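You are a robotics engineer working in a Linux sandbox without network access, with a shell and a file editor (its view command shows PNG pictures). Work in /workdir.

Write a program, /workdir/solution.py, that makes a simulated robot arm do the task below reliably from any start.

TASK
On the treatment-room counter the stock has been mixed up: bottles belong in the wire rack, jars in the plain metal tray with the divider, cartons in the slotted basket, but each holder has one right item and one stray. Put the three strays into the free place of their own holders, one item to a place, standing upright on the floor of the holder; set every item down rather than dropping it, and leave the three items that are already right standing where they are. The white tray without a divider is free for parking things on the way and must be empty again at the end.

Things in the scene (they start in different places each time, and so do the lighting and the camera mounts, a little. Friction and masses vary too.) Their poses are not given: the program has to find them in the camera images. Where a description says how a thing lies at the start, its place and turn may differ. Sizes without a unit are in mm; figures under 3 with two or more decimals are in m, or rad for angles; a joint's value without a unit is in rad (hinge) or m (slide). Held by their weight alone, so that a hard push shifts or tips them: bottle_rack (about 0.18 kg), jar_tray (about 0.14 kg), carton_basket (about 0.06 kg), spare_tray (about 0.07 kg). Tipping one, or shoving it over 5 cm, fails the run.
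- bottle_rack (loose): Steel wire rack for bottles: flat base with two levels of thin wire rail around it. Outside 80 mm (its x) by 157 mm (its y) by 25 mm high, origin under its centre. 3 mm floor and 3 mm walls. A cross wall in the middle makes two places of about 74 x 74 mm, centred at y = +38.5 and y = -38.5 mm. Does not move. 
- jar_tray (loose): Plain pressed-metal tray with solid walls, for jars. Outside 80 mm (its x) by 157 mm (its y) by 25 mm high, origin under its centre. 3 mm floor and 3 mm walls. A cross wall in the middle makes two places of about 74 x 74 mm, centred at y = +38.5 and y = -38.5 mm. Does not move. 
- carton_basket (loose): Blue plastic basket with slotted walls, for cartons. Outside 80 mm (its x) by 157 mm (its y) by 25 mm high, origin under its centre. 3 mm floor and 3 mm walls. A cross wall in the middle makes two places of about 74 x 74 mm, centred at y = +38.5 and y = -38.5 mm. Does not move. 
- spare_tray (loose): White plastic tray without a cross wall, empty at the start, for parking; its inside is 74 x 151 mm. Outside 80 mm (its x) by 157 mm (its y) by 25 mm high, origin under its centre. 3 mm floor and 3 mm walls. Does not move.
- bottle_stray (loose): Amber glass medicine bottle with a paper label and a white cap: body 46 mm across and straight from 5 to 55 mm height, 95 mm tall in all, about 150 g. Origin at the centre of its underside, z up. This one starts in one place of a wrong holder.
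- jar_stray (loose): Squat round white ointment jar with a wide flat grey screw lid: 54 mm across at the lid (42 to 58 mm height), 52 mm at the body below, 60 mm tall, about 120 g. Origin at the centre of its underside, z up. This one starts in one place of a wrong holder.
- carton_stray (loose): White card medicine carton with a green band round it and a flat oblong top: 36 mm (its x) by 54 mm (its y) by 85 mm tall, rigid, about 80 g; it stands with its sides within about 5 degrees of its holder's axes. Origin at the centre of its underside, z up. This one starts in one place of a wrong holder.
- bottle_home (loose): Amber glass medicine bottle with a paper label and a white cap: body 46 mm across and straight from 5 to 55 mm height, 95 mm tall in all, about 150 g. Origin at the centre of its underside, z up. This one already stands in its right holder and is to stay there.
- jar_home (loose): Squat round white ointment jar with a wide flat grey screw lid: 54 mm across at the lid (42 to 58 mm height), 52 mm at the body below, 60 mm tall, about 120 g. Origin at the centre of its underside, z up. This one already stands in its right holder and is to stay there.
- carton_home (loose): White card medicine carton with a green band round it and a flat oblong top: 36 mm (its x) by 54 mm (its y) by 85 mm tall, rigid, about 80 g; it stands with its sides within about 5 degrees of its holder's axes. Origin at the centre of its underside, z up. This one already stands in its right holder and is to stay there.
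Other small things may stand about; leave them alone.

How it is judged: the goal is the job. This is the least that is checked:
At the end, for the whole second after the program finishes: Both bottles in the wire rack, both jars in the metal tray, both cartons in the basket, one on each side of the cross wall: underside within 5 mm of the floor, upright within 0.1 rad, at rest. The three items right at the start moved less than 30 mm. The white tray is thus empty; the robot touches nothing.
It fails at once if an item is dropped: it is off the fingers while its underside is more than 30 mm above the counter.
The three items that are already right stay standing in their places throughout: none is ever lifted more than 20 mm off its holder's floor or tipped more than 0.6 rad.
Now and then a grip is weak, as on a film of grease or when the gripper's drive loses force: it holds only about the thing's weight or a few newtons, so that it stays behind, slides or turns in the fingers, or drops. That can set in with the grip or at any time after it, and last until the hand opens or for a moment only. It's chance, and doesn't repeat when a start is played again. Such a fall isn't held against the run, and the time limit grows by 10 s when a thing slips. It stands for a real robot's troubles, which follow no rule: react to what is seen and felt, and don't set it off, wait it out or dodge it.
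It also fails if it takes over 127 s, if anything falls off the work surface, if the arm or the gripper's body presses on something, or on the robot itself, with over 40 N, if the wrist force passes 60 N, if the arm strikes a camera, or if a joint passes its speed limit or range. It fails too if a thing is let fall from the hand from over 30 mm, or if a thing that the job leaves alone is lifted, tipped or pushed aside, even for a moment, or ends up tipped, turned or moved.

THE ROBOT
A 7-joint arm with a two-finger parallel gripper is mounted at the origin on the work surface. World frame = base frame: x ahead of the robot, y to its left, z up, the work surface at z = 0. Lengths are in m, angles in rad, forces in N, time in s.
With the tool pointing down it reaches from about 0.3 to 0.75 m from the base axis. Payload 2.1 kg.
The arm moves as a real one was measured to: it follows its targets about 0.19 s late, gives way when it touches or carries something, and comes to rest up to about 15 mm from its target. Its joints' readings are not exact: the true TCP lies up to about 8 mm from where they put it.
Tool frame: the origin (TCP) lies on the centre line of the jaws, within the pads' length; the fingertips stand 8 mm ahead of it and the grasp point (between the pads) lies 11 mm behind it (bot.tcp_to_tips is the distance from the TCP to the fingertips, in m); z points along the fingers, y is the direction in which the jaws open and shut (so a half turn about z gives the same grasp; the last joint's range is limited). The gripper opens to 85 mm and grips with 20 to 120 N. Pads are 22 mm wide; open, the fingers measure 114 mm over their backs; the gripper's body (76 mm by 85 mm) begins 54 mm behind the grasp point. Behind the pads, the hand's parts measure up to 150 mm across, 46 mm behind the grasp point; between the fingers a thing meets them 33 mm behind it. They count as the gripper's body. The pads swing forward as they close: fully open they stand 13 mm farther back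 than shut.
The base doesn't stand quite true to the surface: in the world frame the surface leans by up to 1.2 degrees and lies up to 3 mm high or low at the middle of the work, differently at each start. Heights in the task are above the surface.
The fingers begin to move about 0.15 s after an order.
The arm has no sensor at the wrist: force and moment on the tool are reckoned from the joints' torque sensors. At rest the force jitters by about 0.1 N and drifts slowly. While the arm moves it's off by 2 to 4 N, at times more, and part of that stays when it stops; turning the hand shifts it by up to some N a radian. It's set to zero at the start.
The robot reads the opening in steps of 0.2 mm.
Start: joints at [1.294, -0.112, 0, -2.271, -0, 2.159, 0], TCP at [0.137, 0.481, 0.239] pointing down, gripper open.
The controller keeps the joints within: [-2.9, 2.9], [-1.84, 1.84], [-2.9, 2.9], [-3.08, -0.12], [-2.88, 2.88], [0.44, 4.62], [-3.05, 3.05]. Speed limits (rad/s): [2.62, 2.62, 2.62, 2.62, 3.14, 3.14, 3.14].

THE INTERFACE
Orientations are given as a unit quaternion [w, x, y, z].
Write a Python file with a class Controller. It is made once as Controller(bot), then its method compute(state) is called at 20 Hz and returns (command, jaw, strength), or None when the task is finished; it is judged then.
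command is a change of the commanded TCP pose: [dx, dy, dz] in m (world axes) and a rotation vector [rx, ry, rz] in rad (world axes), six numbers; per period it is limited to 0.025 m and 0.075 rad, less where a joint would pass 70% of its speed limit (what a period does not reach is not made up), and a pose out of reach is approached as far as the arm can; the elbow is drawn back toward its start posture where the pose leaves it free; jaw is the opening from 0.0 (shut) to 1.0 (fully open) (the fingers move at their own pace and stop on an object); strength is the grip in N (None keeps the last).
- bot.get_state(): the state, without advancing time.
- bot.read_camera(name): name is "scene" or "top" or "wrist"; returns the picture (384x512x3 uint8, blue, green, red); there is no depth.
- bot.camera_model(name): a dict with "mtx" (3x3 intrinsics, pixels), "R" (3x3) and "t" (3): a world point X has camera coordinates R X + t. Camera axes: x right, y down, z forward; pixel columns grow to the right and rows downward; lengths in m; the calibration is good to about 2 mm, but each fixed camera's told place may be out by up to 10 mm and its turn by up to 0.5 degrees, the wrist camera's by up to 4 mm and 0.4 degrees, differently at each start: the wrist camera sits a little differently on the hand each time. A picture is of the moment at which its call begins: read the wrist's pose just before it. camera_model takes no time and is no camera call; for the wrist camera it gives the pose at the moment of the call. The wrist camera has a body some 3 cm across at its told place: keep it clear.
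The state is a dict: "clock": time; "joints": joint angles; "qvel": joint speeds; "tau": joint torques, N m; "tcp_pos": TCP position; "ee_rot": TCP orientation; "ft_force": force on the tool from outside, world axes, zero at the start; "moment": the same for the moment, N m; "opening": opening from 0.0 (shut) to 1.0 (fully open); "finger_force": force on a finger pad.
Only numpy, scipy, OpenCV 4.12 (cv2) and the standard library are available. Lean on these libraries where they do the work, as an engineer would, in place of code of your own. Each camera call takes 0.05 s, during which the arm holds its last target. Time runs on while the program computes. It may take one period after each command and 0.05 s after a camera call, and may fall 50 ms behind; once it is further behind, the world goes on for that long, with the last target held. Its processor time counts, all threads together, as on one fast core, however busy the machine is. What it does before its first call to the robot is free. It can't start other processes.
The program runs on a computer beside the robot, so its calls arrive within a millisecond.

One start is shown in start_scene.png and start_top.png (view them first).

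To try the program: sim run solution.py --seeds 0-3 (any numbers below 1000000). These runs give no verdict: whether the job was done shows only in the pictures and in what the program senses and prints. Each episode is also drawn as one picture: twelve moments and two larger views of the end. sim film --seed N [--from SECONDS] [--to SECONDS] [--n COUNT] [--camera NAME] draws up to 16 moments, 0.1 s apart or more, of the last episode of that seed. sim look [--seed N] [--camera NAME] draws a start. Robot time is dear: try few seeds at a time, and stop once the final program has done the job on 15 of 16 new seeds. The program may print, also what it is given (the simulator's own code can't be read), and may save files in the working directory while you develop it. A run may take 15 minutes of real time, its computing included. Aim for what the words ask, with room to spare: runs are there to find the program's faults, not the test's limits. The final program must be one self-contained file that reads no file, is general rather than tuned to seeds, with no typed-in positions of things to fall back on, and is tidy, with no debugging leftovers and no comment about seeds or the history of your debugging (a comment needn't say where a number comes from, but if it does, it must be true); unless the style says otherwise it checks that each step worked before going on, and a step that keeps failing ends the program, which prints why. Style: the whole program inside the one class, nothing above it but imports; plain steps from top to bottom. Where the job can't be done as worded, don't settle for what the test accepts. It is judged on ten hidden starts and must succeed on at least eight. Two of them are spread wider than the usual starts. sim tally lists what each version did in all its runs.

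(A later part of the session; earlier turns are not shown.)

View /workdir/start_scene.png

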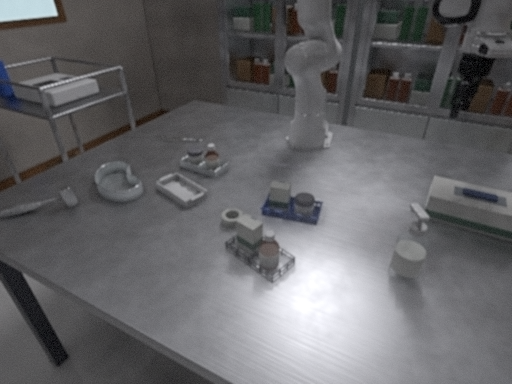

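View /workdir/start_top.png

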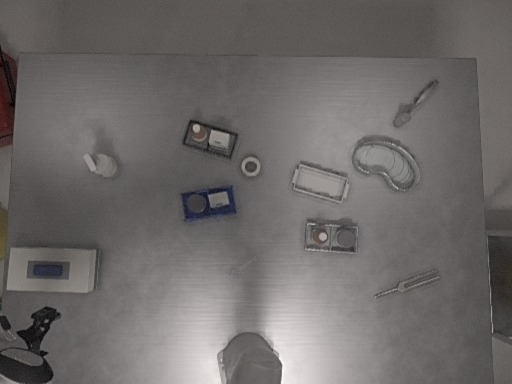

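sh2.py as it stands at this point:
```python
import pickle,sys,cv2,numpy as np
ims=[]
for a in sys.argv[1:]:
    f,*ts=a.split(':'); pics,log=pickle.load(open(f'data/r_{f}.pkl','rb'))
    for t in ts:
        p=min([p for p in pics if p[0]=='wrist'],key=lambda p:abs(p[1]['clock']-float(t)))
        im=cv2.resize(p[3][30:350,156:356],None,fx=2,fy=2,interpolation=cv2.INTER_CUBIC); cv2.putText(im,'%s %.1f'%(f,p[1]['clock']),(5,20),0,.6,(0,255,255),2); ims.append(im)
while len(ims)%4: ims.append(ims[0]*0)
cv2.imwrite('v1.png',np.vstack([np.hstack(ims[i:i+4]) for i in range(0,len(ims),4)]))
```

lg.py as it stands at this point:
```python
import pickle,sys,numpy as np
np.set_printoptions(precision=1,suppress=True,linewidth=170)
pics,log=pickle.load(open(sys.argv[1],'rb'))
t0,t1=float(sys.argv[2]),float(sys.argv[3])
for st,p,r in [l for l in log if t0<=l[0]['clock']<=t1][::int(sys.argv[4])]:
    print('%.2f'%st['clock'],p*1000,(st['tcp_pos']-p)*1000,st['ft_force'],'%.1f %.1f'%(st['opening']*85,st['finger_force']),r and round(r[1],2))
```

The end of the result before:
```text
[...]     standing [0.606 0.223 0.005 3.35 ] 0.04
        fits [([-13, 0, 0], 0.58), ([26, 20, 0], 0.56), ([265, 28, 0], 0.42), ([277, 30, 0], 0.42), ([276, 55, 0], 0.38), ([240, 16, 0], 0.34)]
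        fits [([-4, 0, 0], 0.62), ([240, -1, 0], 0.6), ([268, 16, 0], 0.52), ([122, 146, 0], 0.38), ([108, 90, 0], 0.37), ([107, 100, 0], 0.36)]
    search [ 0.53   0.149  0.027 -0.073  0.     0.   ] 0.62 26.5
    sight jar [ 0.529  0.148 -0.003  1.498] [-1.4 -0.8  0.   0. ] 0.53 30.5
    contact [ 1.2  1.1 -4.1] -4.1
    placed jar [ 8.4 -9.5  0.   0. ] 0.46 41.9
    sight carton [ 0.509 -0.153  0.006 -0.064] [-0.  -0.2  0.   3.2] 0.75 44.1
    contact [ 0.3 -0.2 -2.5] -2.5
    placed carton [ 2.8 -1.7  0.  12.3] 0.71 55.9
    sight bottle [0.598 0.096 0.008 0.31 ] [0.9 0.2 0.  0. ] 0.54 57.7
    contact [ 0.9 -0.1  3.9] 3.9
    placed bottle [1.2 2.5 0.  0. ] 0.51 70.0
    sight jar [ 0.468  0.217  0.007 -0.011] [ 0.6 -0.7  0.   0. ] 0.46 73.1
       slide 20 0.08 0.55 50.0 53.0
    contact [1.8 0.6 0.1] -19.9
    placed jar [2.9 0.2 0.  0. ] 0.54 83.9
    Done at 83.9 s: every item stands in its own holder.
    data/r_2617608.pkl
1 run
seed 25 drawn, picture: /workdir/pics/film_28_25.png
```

```bash
cd /workdir; sim film --seed 22 --from 53 --to 90 --n 16 --camera scene; python3 sh2.py 2617608:30.5:33:39.5:41.9:73:76:81:84; python3 lg.py data/r_2617608.pkl 36 41 4;  python3 lg.py data/r_2594548.pkl 53 92 12
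```

View /workdir/v1.png

```bash
cd /workdir; ls -t pics | head -2
```

```text
picture: /workdir/pics/part_1_22.png
36.02 [503.9 225.5  97.5] [43.3 14.8 -9.5] [ 0.2  1.2 -0.5] 50.2 53.4 0.0
36.23 [482.6 221.4  97.5] [40.9  9.9 -4.3] [-2.2 -0.9 -0.8] 50.2 53.4 0.0
36.42 [468.8 223.   97.4] [30.6  2.1  2.2] [-0.5  0.8  1.2] 50.2 53.3 0.0
36.62 [462.9 225.5  97.4] [18.  -2.7  4.5] [-1.1 -0.3  1.9] 50.2 53.3 0.0
36.83 [462.7 225.7  97.4] [ 9.  -4.3  2.8] [-1.3  0.2  1.8] 50.2 53.3 0.0
37.02 [462.7 225.7  97.4] [ 6.4 -4.4  0.7] [-1.8 -0.8  1.6] 50.2 53.4 0.0
37.23 [462.7 225.7  97.4] [ 5.1 -3.6  0. ] [ 0.6 -0.2  2.3] 50.2 53.4 0.0
37.42 [462.7 225.7  97.4] [ 2.6 -1.  -1. ] [0.4 1.1 2.1] 50.2 53.4 0.0
37.62 [462.7 225.7  92.1] [0.5 0.9 3.9] [ 0.7 -0.6  0.8] 50.2 53.4 0.0
37.83 [462.7 225.7  86.3] [-0.7  0.3  7.8] [-0.3  0.2  1.6] 50.2 53.4 0.0
38.02 [462.7 225.7  80.7] [-2.3 -1.6 10.4] [-2.3  0.1  1.8] 50.2 53.4 0.0
38.23 [462.7 225.7  75.1] [-2.9 -2.4 13.1] [-1.6  1.5  1.8] 50.2 53.4 0.0
38.42 [462.7 225.7  69.5] [-3.  -2.1 13.4] [-1.3 -0.5  3.6] 50.2 53.4 0.0
38.62 [462.7 225.7  63.9] [-3.4 -1.8 12.4] [-2.4 -1.2  4.9] 50.2 53.4 0.0
38.83 [462.7 225.7  58.3] [-3.3 -1.6 12. ] [-4.2  0.5  1.8] 50.2 53.4 0.0
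39.02 [462.7 225.7  52.7] [-1.8 -0.8 12.3] [-2.1 -0.1  3.9] 50.2 53.4 0.0
39.23 [462.7 225.7  47.1] [-0.3 -0.1 12.3] [-2.8 -0.2  4.2] 50.2 53.4 0.0
39.42 [462.7 225.7  41.5] [ 0.4  0.3 12. ] [-0.9  0.5  3. ] 50.2 53.4 0.0
39.62 [462.7 225.7  35.9] [ 0.4  0.3 11.9] [-1.5  1.4  3.1] 50.2 53.4 0.0
39.83 [462.7 225.7  30.3] [ 0.3  0.2 11.9] [-2.3  0.   2. ] 50.2 53.4 0.0
40.02 [462.7 225.7  30.5] [ 1.2  1.1 11.1] [-2.8 -0.3  8.7] 50.2 53.8 0.96
40.27 [462.7 225.7  30.5] [ 1.3  1.1 10.8] [-2.2  0.2  3.8] 56.0 0.0 0.96
40.48 [462.7 225.7  30.5] [1.  0.5 7.3] [-1.4  0.2  2.4] 81.7 0.0 0.96
40.67 [462.7 225.7  34.1] [0.8 0.4 2.5] [-2.1  0.5  3.4] 82.1 0.0 0.96
40.88 [462.7 225.7  58.8] [  1.8   1.1 -21.5] [-2.2  0.5  2. ] 82.1 0.0 0.96
53.58 [421.4 -94.4 186.1] [-1.5  3.5  5.9] [1.1 0.6 1.5] 85.0 0.0 0.87
54.17 [429.2 -81.  106.8] [-7.3 -6.6 37.9] [-0.5 -0.4  1. ] 74.0 0.0 0.87
54.77 [429.6 -80.4 103.1] [-0.7 -2.4  1.5] [-2.6  0.   0. ] 74.0 0.0 0.87
55.38 [429.6 -80.4  68.1] [ 3.  -1.6 26.5] [-0.6  0.3  3.9] 74.0 0.0 0.87
55.98 [429.6 -80.4  33.1] [-0.6  0.9 11.7] [ 0.2 -0.3  2. ] 74.0 0.0 0.87
56.58 [429.6 -80.4  33.1] [-0.1  1.1  2.9] [-0.6 -0.3 -0. ] 74.0 0.0 0.87
57.17 [429.6 -80.4  33.1] [-0.5  1.1 -0.1] [-0.2  0.7  2.8] 53.9 0.0 0.0
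57.77 [429.6 -80.1  67.8] [  1.    0.3 -33.3] [-2.5  0.3 -0.9] 43.8 51.0 0.0
58.38 [429.7 -79.5 146.3] [  4.3  -0.6 -39.6] [-0.4 -0.4 -2.1] 43.8 51.1 0.0
58.98 [431.5 -85.  158.2] [-4.6  6.  -8.2] [-0.8  0.3 -2.2] 43.8 51.1 0.0
59.58 [ 440.8 -115.5  156.8] [-6.9 15.6  3.8] [-1.1  0.9 -2.8] 43.8 51.1 0.0
60.17 [ 454.9 -161.9  154.6] [-10.3  22.9   2.1] [-0.7  3.8 -0.6] 43.8 51.1 0.0
60.77 [ 470.1 -211.9  152.3] [-7.8 28.3  0.8] [-1.7  2.3 -1.8] 43.8 51.1 0.0
61.38 [ 482.6 -253.2  150.4] [-4.4 24.3 -0.6] [ 0.3  3.7 -0. ] 43.8 51.1 0.0
61.98 [ 488.8 -273.5  149.4] [-3.3 12.3  0.2] [-1.   2.3 -1.3] 43.8 51.1 0.0
62.58 [ 489.  -273.9  149.4] [-0.5  5.5 -0. ] [-1.4  2.5 -1. ] 43.8 51.1 0.0
63.17 [ 489.  -273.9  103.7] [-4.9  0.6 28.2] [2.4 0.8 0.3] 43.8 51.1 0.0
63.77 [ 489.  -273.9   60.2] [ 2.5 -1.5 12.5] [1.8 1.3 0.2] 43.8 51.1 0.0
64.38 [ 489.  -273.9   43.4] [-0.1 -0.2 10.7] [ 2.5 -0.5  0.7] 43.8 51.1 0.0
64.97 [ 489.  -273.9   26.6] [-1.4  0.3 10.1] [1.8 0.8 1.8] 43.8 51.1 0.0
65.58 [ 489.  -273.9   19.8] [-0.7 -0.5  7.5] [1.9 1.3 1.9] 43.8 51.4 0.87
66.17 [ 489.  -273.9   49.2] [ -0.4  -1.1 -23. ] [ 1.5  2.8 -0.1] 74.0 0.0 0.87
66.78 [ 489.  -273.9  160.2] [  4.9  -6.9 -41.8] [ 0.9 -0.5  0.6] 74.0 0.0 0.87
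67.38 [ 466.2 -313.7  181.4] [ 13.6  32.8 -10.4] [3.  2.5 0.5] 85.0 0.0 1.0
67.97 [ 454.3 -334.5  188.5] [ 0.1 -1.5 -0.8] [ 0.9  1.2 -0.5] 85.0 0.0 1.0
68.62 [ 489.3 -271.9  188.5] [-11.3 -29.7   0.4] [ 1.2 -0.8 -0.1] 85.0 0.0 1.0
69.80 [ 493.  -265.3  187.8] [1.  5.7 1.3] [ 2.5  2.6 -0.4] 85.0 0.0 0.87
70.40 [ 494.2 -263.   178.6] [-4.8  0.5  7.8] [2.7 2.2 0.1] 74.0 0.0 0.87
71.00 [ 496.5 -258.8  161.3] [-7.5 -4.5 10.9] [ 1.2 -0.5  2.3] 74.0 0.0 0.87
71.60 [ 499.5 -253.5  139.5] [ 1.4  0.7 14.3] [-1.3  0.9  2.1] 74.0 0.0 0.87
72.20 [ 502.6 -247.9  116.5] [-1.2 -4.9 11.4] [-0.5  0.7  2.1] 74.0 0.0 0.87
72.80 [ 505.4 -242.9   95.8] [ 4.1 -0.1  8.3] [-1.  -0.6  1.2] 74.0 0.0 0.87
73.40 [ 507.4 -239.2   80.8] [ 2.4 -2.9 -2.2] [-1.  -1.3  2.8] 74.0 0.0 0.87
74.00 [ 508.2 -237.8   75.1] [-2.6  0.8 -2.2] [-0.8 -1.8  4.7] 74.0 0.0 0.87
74.60 [ 502.2 -249.2   62.2] [ 4.7  8.1 10.8] [-0.7  0.4  1.4] 74.0 0.0 0.87
75.20 [ 486.7 -278.3   29.2] [ 2.5 10.8 16.5] [-1.2  0.3  2.8] 74.0 0.0 0.87
75.80 [ 485.  -281.6   25.6] [-1.2  2.3  1.3] [-0.8  1.9  0.4] 74.0 0.0 0.87
76.40 [ 485.  -281.6   25.6] [ 0.8 -2.1  0.9] [-0.6  1.7  1. ] 74.0 0.0 0.87
77.00 [ 485.  -281.6   26.5] [ 1.2 -0.6 -1. ] [-1.5 -0.7  2.3] 44.0 54.2 0.0
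77.60 [ 486.3 -282.2   75.5] [  8.1  -2.5 -29.6] [ 0.3  1.2 -1.8] 44.0 54.1 0.0
78.20 [ 486.9 -280.6   80.3] [ -1.3   0.4 -14.7] [ 0.5  1.7 -1.2] 44.0 54.1 0.0
78.80 [ 488.  -277.9   87.9] [-7.7 -5.7 -7.4] [-0.4 -0.6 -2.7] 44.0 54.0 0.0
79.40 [ 488.5 -276.7   91.5] [-4.4  1.  -3.8] [-1.2  0.3 -2.7] 44.0 54.1 0.0
80.00 [ 488.5 -276.7   91.5] [ 8.   0.5 -2. ] [ 0.8  1.  -2.9] 44.0 54.1 0.0
80.60 [ 488.5 -276.7   81.2] [ 1.6 -1.9 11.2] [ 0.9  1.  -3.1] 44.0 54.1 0.0
81.20 [ 488.5 -276.7   64.2] [-1.3  2.9 15.7] [-2.3  1.3 -0. ] 44.0 54.1 0.0
81.80 [ 488.5 -276.7   47.4] [-0.2  1.2 15.8] [-1.2  0.2  1.7] 44.0 54.1 0.0
82.40 [ 488.5 -276.7   30.6] [-1.7  1.2 15.3] [ 0.9  0.1 -0.5] 44.0 54.1 0.0
83.00 [ 488.5 -276.7   25.2] [ 1.6 -0.8 10.9] [-0.2  1.2 -0. ] 49.8 0.0 0.87
83.60 [ 477.3 -296.7   48.2] [ 10.9  15.4 -11.9] [1.4 3.3 1.2] 74.0 0.0 0.87
84.20 [ 460.9 -326.    84.9] [ 3.4 -4.  -7.5] [-1.1  0.1 -1.3] 74.0 0.0 0.87
84.80 [ 460.9 -326.   135. ] [  4.5   0.6 -22.2] [-0.4  0.4 -1.6] 74.0 0.0 0.87
85.40 [ 461.4 -325.2  168.4] [-4.6  4.5  1.7] [ 0.7  0.3 -0.6] 74.0 0.0 1.0
86.00 [ 489.4 -277.   168.4] [-14.6 -16.9   5.1] [-3.7 -1.9 -0.2] 85.0 0.0 1.0
86.65 [ 481.1 -247.2  168.6] [  4.6 -30.3  -2.2] [-0.8  0.   1. ] 85.0 0.0 1.0
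87.25 [ 446.1 -122.   169.5] [ 23.3 -55.7  -3. ] [ 1.2 -2.1 -0.3] 85.0 0.0 1.0
87.85 [ 440.1 -100.7  169.6] [-6.  -8.6  3.5] [-1.   0.1  0.9] 85.0 0.0 1.0
88.50 [ 443.7 -112.   169.5] [-6.1  4.7 -0.6] [-2.1 -0.7  0.9] 85.0 0.0 1.0
89.10 [ 452.  -138.4  169.4] [ 0.2 15.9 -0.5] [-1.   1.8  0.8] 85.0 0.0 1.0
89.70 [ 463.  -173.5  169.1] [-3.8 17.2 -0.2] [-1.7  2.4  0.7] 85.0 0.0 1.0
90.30 [ 474.9 -211.2  168.9] [-5.4 15.9  0.2] [-1.1  2.3  1.9] 85.0 0.0 1.0
90.90 [ 485.6 -245.3  168.7] [-4.6 13.4 -0.1] [-1.2  3.9  1.2] 85.0 0.0 1.0
91.50 [ 493.3 -269.6  168.5] [-3.5  7.3 -0.2] [0.5 5.6 1.3] 85.0 0.0 1.0
```

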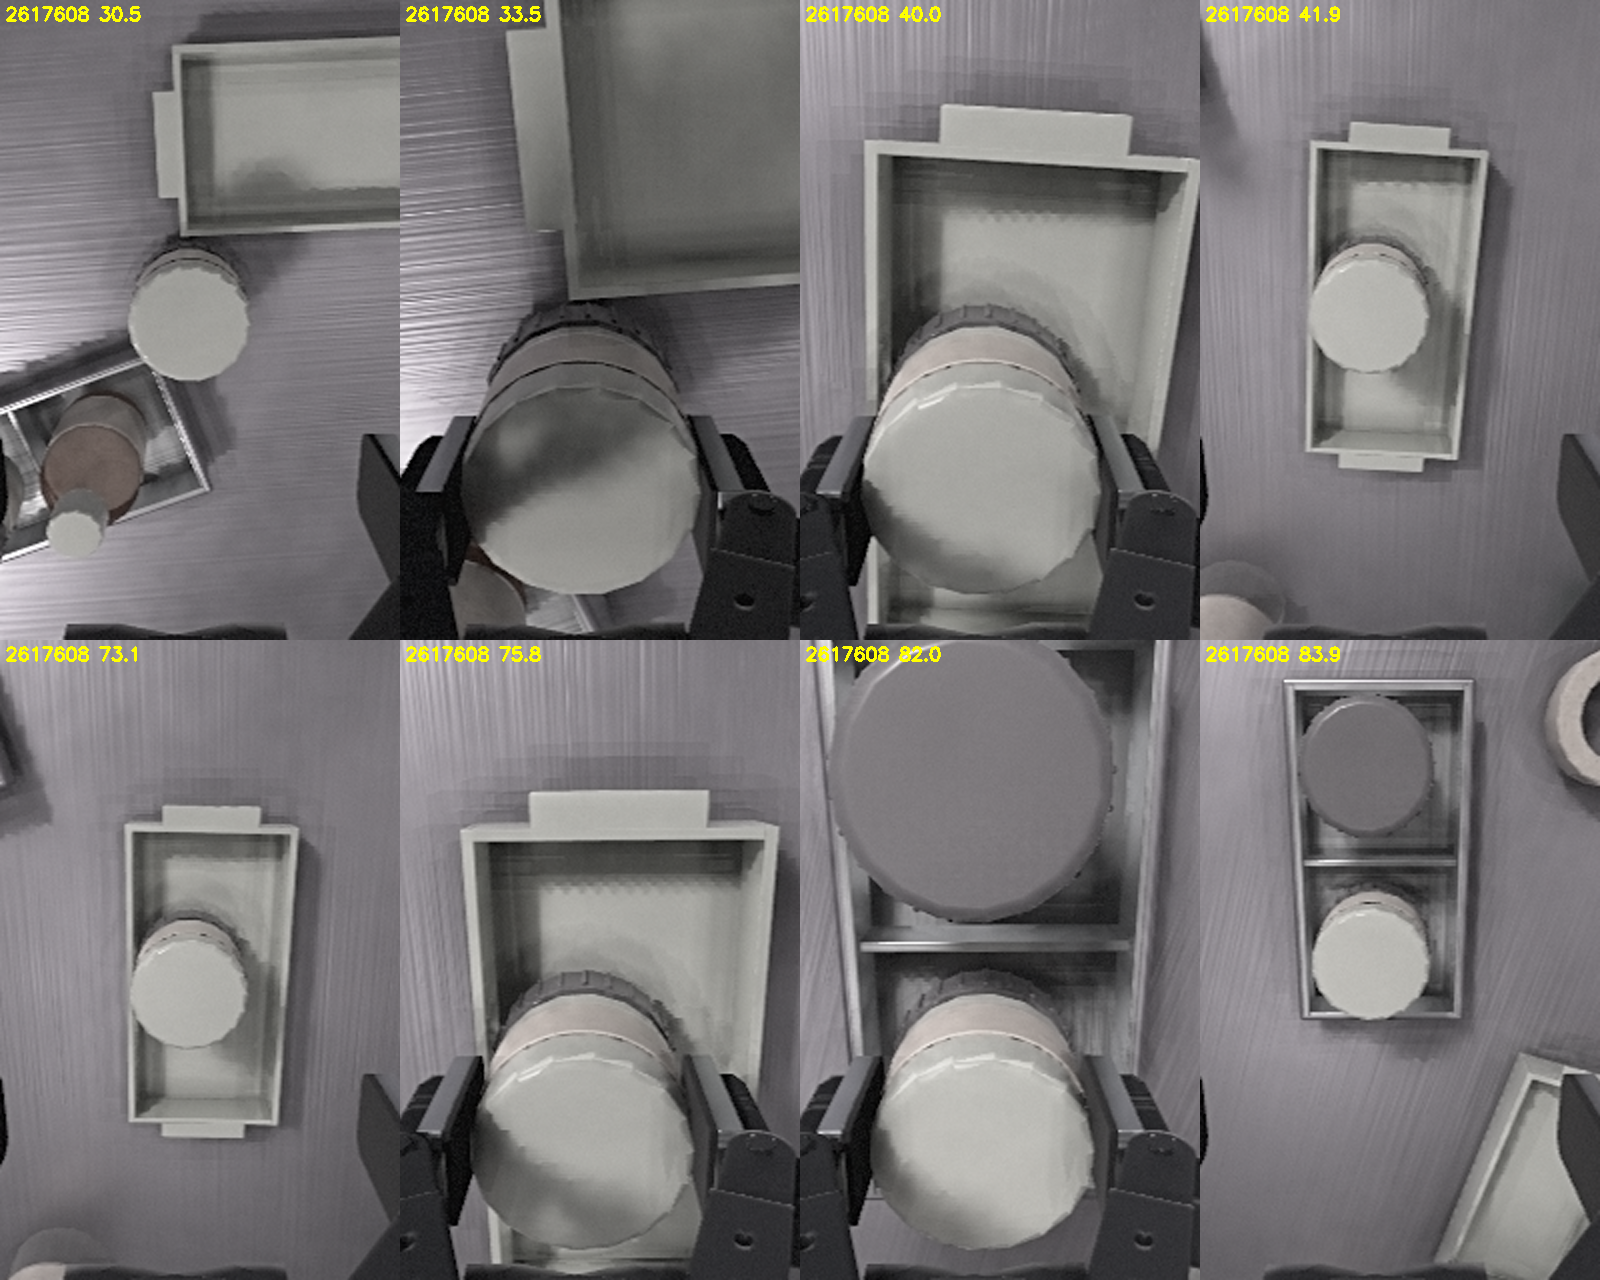

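```text
part_1_22.png
film_28_25.png
```

View /workdir/pics/part_1_22.png

```bash
cd /workdir; grep holder o.txt; sed -n '/def find_standing/,/def clear_spot/p' solution.py
```

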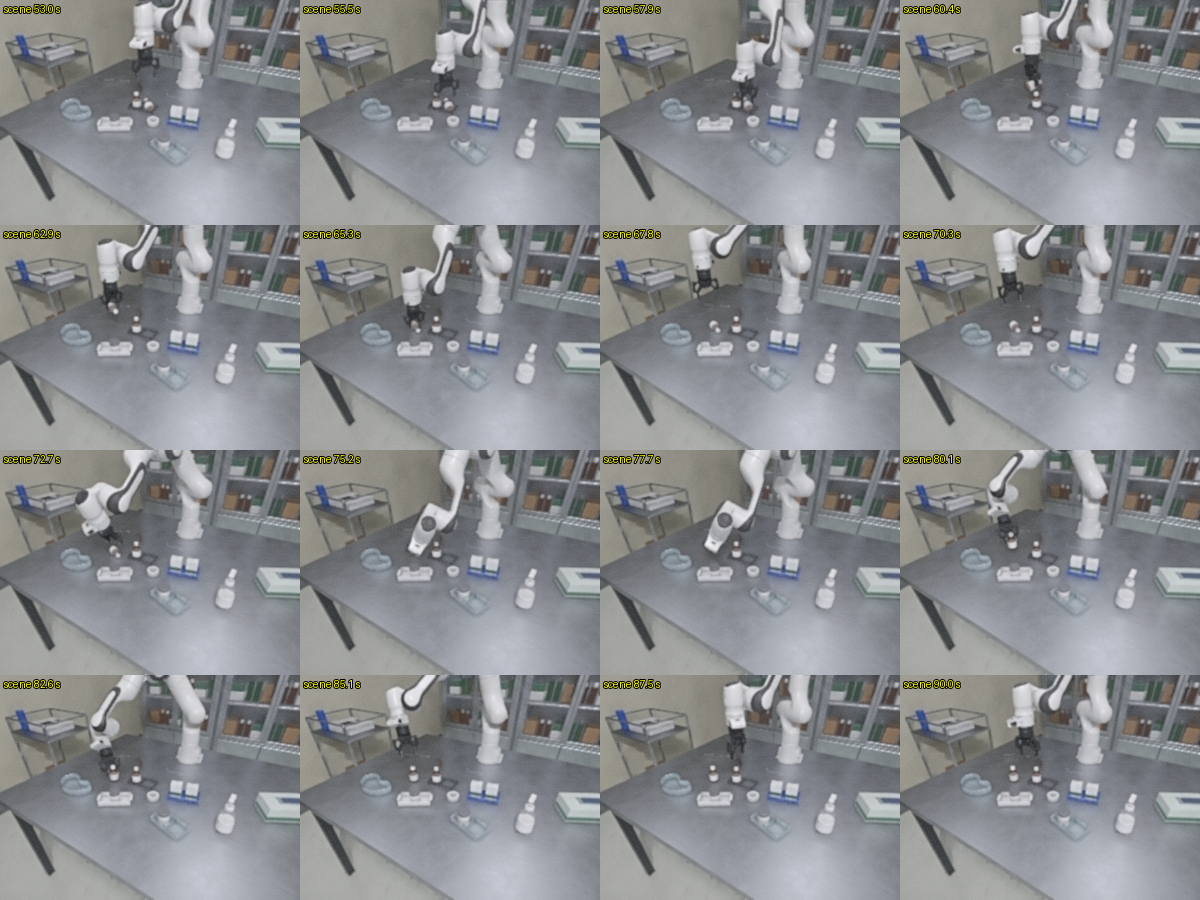

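```text
    holder tray [0.4864 0.2317 0.0032 0.2066] {'tray': 0.71, 'rack': 0.51, 'basket': 0.64} 0.97
    holder tray [0.6127 0.062  0.0056 0.3091] {'tray': 0.7, 'rack': 0.57, 'basket': 0.66} 1.0
    holder basket [ 0.6897 -0.1573  0.0056  0.2194] {'tray': 0.28, 'rack': 0.5, 'basket': 0.47} 1.79
    holder rack [ 0.5074 -0.1942  0.0029 -0.0788] {'tray': 0.34, 'rack': 0.61, 'basket': 0.42} 1.01
       holder None [ -23.7   -6.     0.  -156.7] 0.33
       holder None [ -3.2   1.4   0.  -61.1] 0.68
       holder carton [-1.2 -0.6  0.  -3.6] 0.46
       holder bottle [ 0.2 -0.5  0.  -0.9] 0.72
       holder jar [ 0.5 -0.6  0.  -5.6] 0.77
       holder jar [0.4 0.3 0.  4.4] 0.73
    Done at 83.9 s: every item stands in its own holder.
    def find_standing(self, item):
        """True if the item stands where it left the hand, with nothing there to lean on."""
        guess = self.on_counter(self.last_seen)
        over_place = any(np.linalg.norm(self.place_pose(holder, side)[:2] - guess[:2]) < 0.012
                         for holder in self.holders for side in ((1, -1) if holder.kind else (0,)))
        if not (over_place or self.is_bare(guess, item)):
            return False
        guess[2] += self.FLOOR * over_place
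        view = yield from self.look_at(guess, self.heading())
        pose, score = self.fit(view, item.kind, guess, 0.02, swing=0.15 * (item.kind == "carton"))
        print("standing", np.round(pose, 3), round(score, 2))  # DEV
        item.pose, item.tilt = pose, Rotation.identity()
        return score > self.SEEN[item.kind] + 0.1

    def search(self, item, near=False):
        """Find the item, however it lies: roughly from high up, unless it should be near, then from two sides."""
        centre, heading = self.on_counter(self.last_seen), self.heading()
        for wide in (not near, True):
            if wide:
                view = yield from self.look_at(centre + [0, 0, 0.08, 0], heading, beyond=0.03)
                pose, _ = self.fit_fallen([view], item, centre, 0.18)
                centre = self.on_counter(pose[:4] + [0, 0, 0, np.pi / 2])
                if not 0.27 < np.linalg.norm(centre[:2]) < 0.78:
                    raise self.Failed(f"the {item.kind} has got out of reach")
                heading = self.heading_for(centre) if pose[4] > 0.8 else heading
            views = []
            for beyond in (0.07, -0.01):
                views.append((yield from self.look_at(centre + [0, 0, 0.02, 0], heading, beyond)))
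            pose, score = self.fit_fallen(views, item, centre, 0.024)
            print("search", np.round(pose, 3), round(score, 2), round(self.state["clock"], 1))  # DEV
            if score > 0.45:
                break
        else:
            raise self.Failed(f"the {item.kind} is not to be seen near where it slipped")
        yaw, pitch, roll = pose[3:]
        item.tilt = Rotation.from_euler("ZYZ", [yaw, pitch, -yaw]) if pitch else Rotation.identity()
        underside = pose[:3] - item.tilt.apply([0, 0, self.HEIGHT[item.kind] / 2])
        item.pose = np.r_[underside, (yaw + (roll if item.kind == "carton" else np.pi / 2)) % np.pi]

    def stand_up(self, item):
        """Lay the item on clear counter; there grip it at a slant and turn it upright."""
        spot = self.clear_spot(item)
        along = np.array([np.cos(spot[3]), np.sin(spot[3]), 0])
        axis = item.tilt.apply([0, 0, 1])
        heading = self.nearest_heading(np.r_[item.pose[:3], np.arctan2(axis[1], axis[0]) + np.pi / 2])
        trouble = yield from self.turn_over(item, self.down(heading), spot, along)
        if trouble:
            return trouble
        yield from self.search(item, near=True)
        axis = item.tilt.apply([0, 0, 1])
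        if axis @ along < 0.8:
            return "did not stay as it was laid"
        slanted = self.down(np.arctan2(axis[1], axis[0])) * Rotation.from_euler("y", -np.pi / 4)
        return (yield from self.turn_over(item, slanted, spot, np.array([0.0, 0.0, 1.0])))

    def turn_over(self, item, turn, spot, new_axis):
        """Grip a lying item from the side and set it down on the spot with its axis as given."""
        axis, up = item.tilt.apply([0, 0, 1]), self.SIDE_GRIP[item.kind]
        jaws = turn.apply([0, 1, 0])
        crosswise = abs(item.tilt.apply([np.cos(item.pose[3]), np.sin(item.pose[3]), 0]) @ jaws) < 0.7
        item.width, item.grip_turn = self.SIDE_WIDTHS[item.kind][-1 if crosswise else 0], 0.0
        half_depth = self.SIDE_WIDTHS[item.kind][0 if crosswise else -1] / 2
        on_axis = item.pose[:3] + up * axis
        at_grip = on_axis + [0, 0, 0.003]
        at_grip[2] = max(at_grip[2], self.on_counter(np.r_[at_grip, 0])[2] + 0.021)
        trouble = None
        if not (yield from self.reach(item, at_grip, turn, 0.07)) and self.state["tcp_pos"][2] > on_axis[2] + 0.008:
            trouble = "could not be reached"
        else:
            yield from self.set_jaw(0.0)
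            at_grip = self.state["tcp_pos"]
            # Swing about the vertical into the spot's direction, then pitch about the jaws' axis.
            swing = Rotation.from_euler("z", spot[3] - np.arctan2(axis[1], axis[0]))
            change = Rotation.align_vectors(new_axis, swing.apply(axis))[0] * swing
            rest = spot[:3] + [0, 0, up if new_axis[2] else half_depth] + change.apply(at_grip - on_axis)
            clear = 0.05 if new_axis[2] else self.HIGH_CARRY
            lost = lambda: not self.holds(item)
            if (lost() or (yield from self.move(at_grip + [0, 0, clear], turn, speed=0.15, until=lost))
                    or (yield from self.move(rest + [0, 0, clear], change * turn, speed=0.25, until=lost))
                    or (yield from self.settle(0.005, lost))
                    or not (yield from self.lower(item, rest[2]))):
                trouble = "slipped from the fingers on being turned"
        yield from self.let_go(item)
        return trouble

    def clear_spot(self, item):
```

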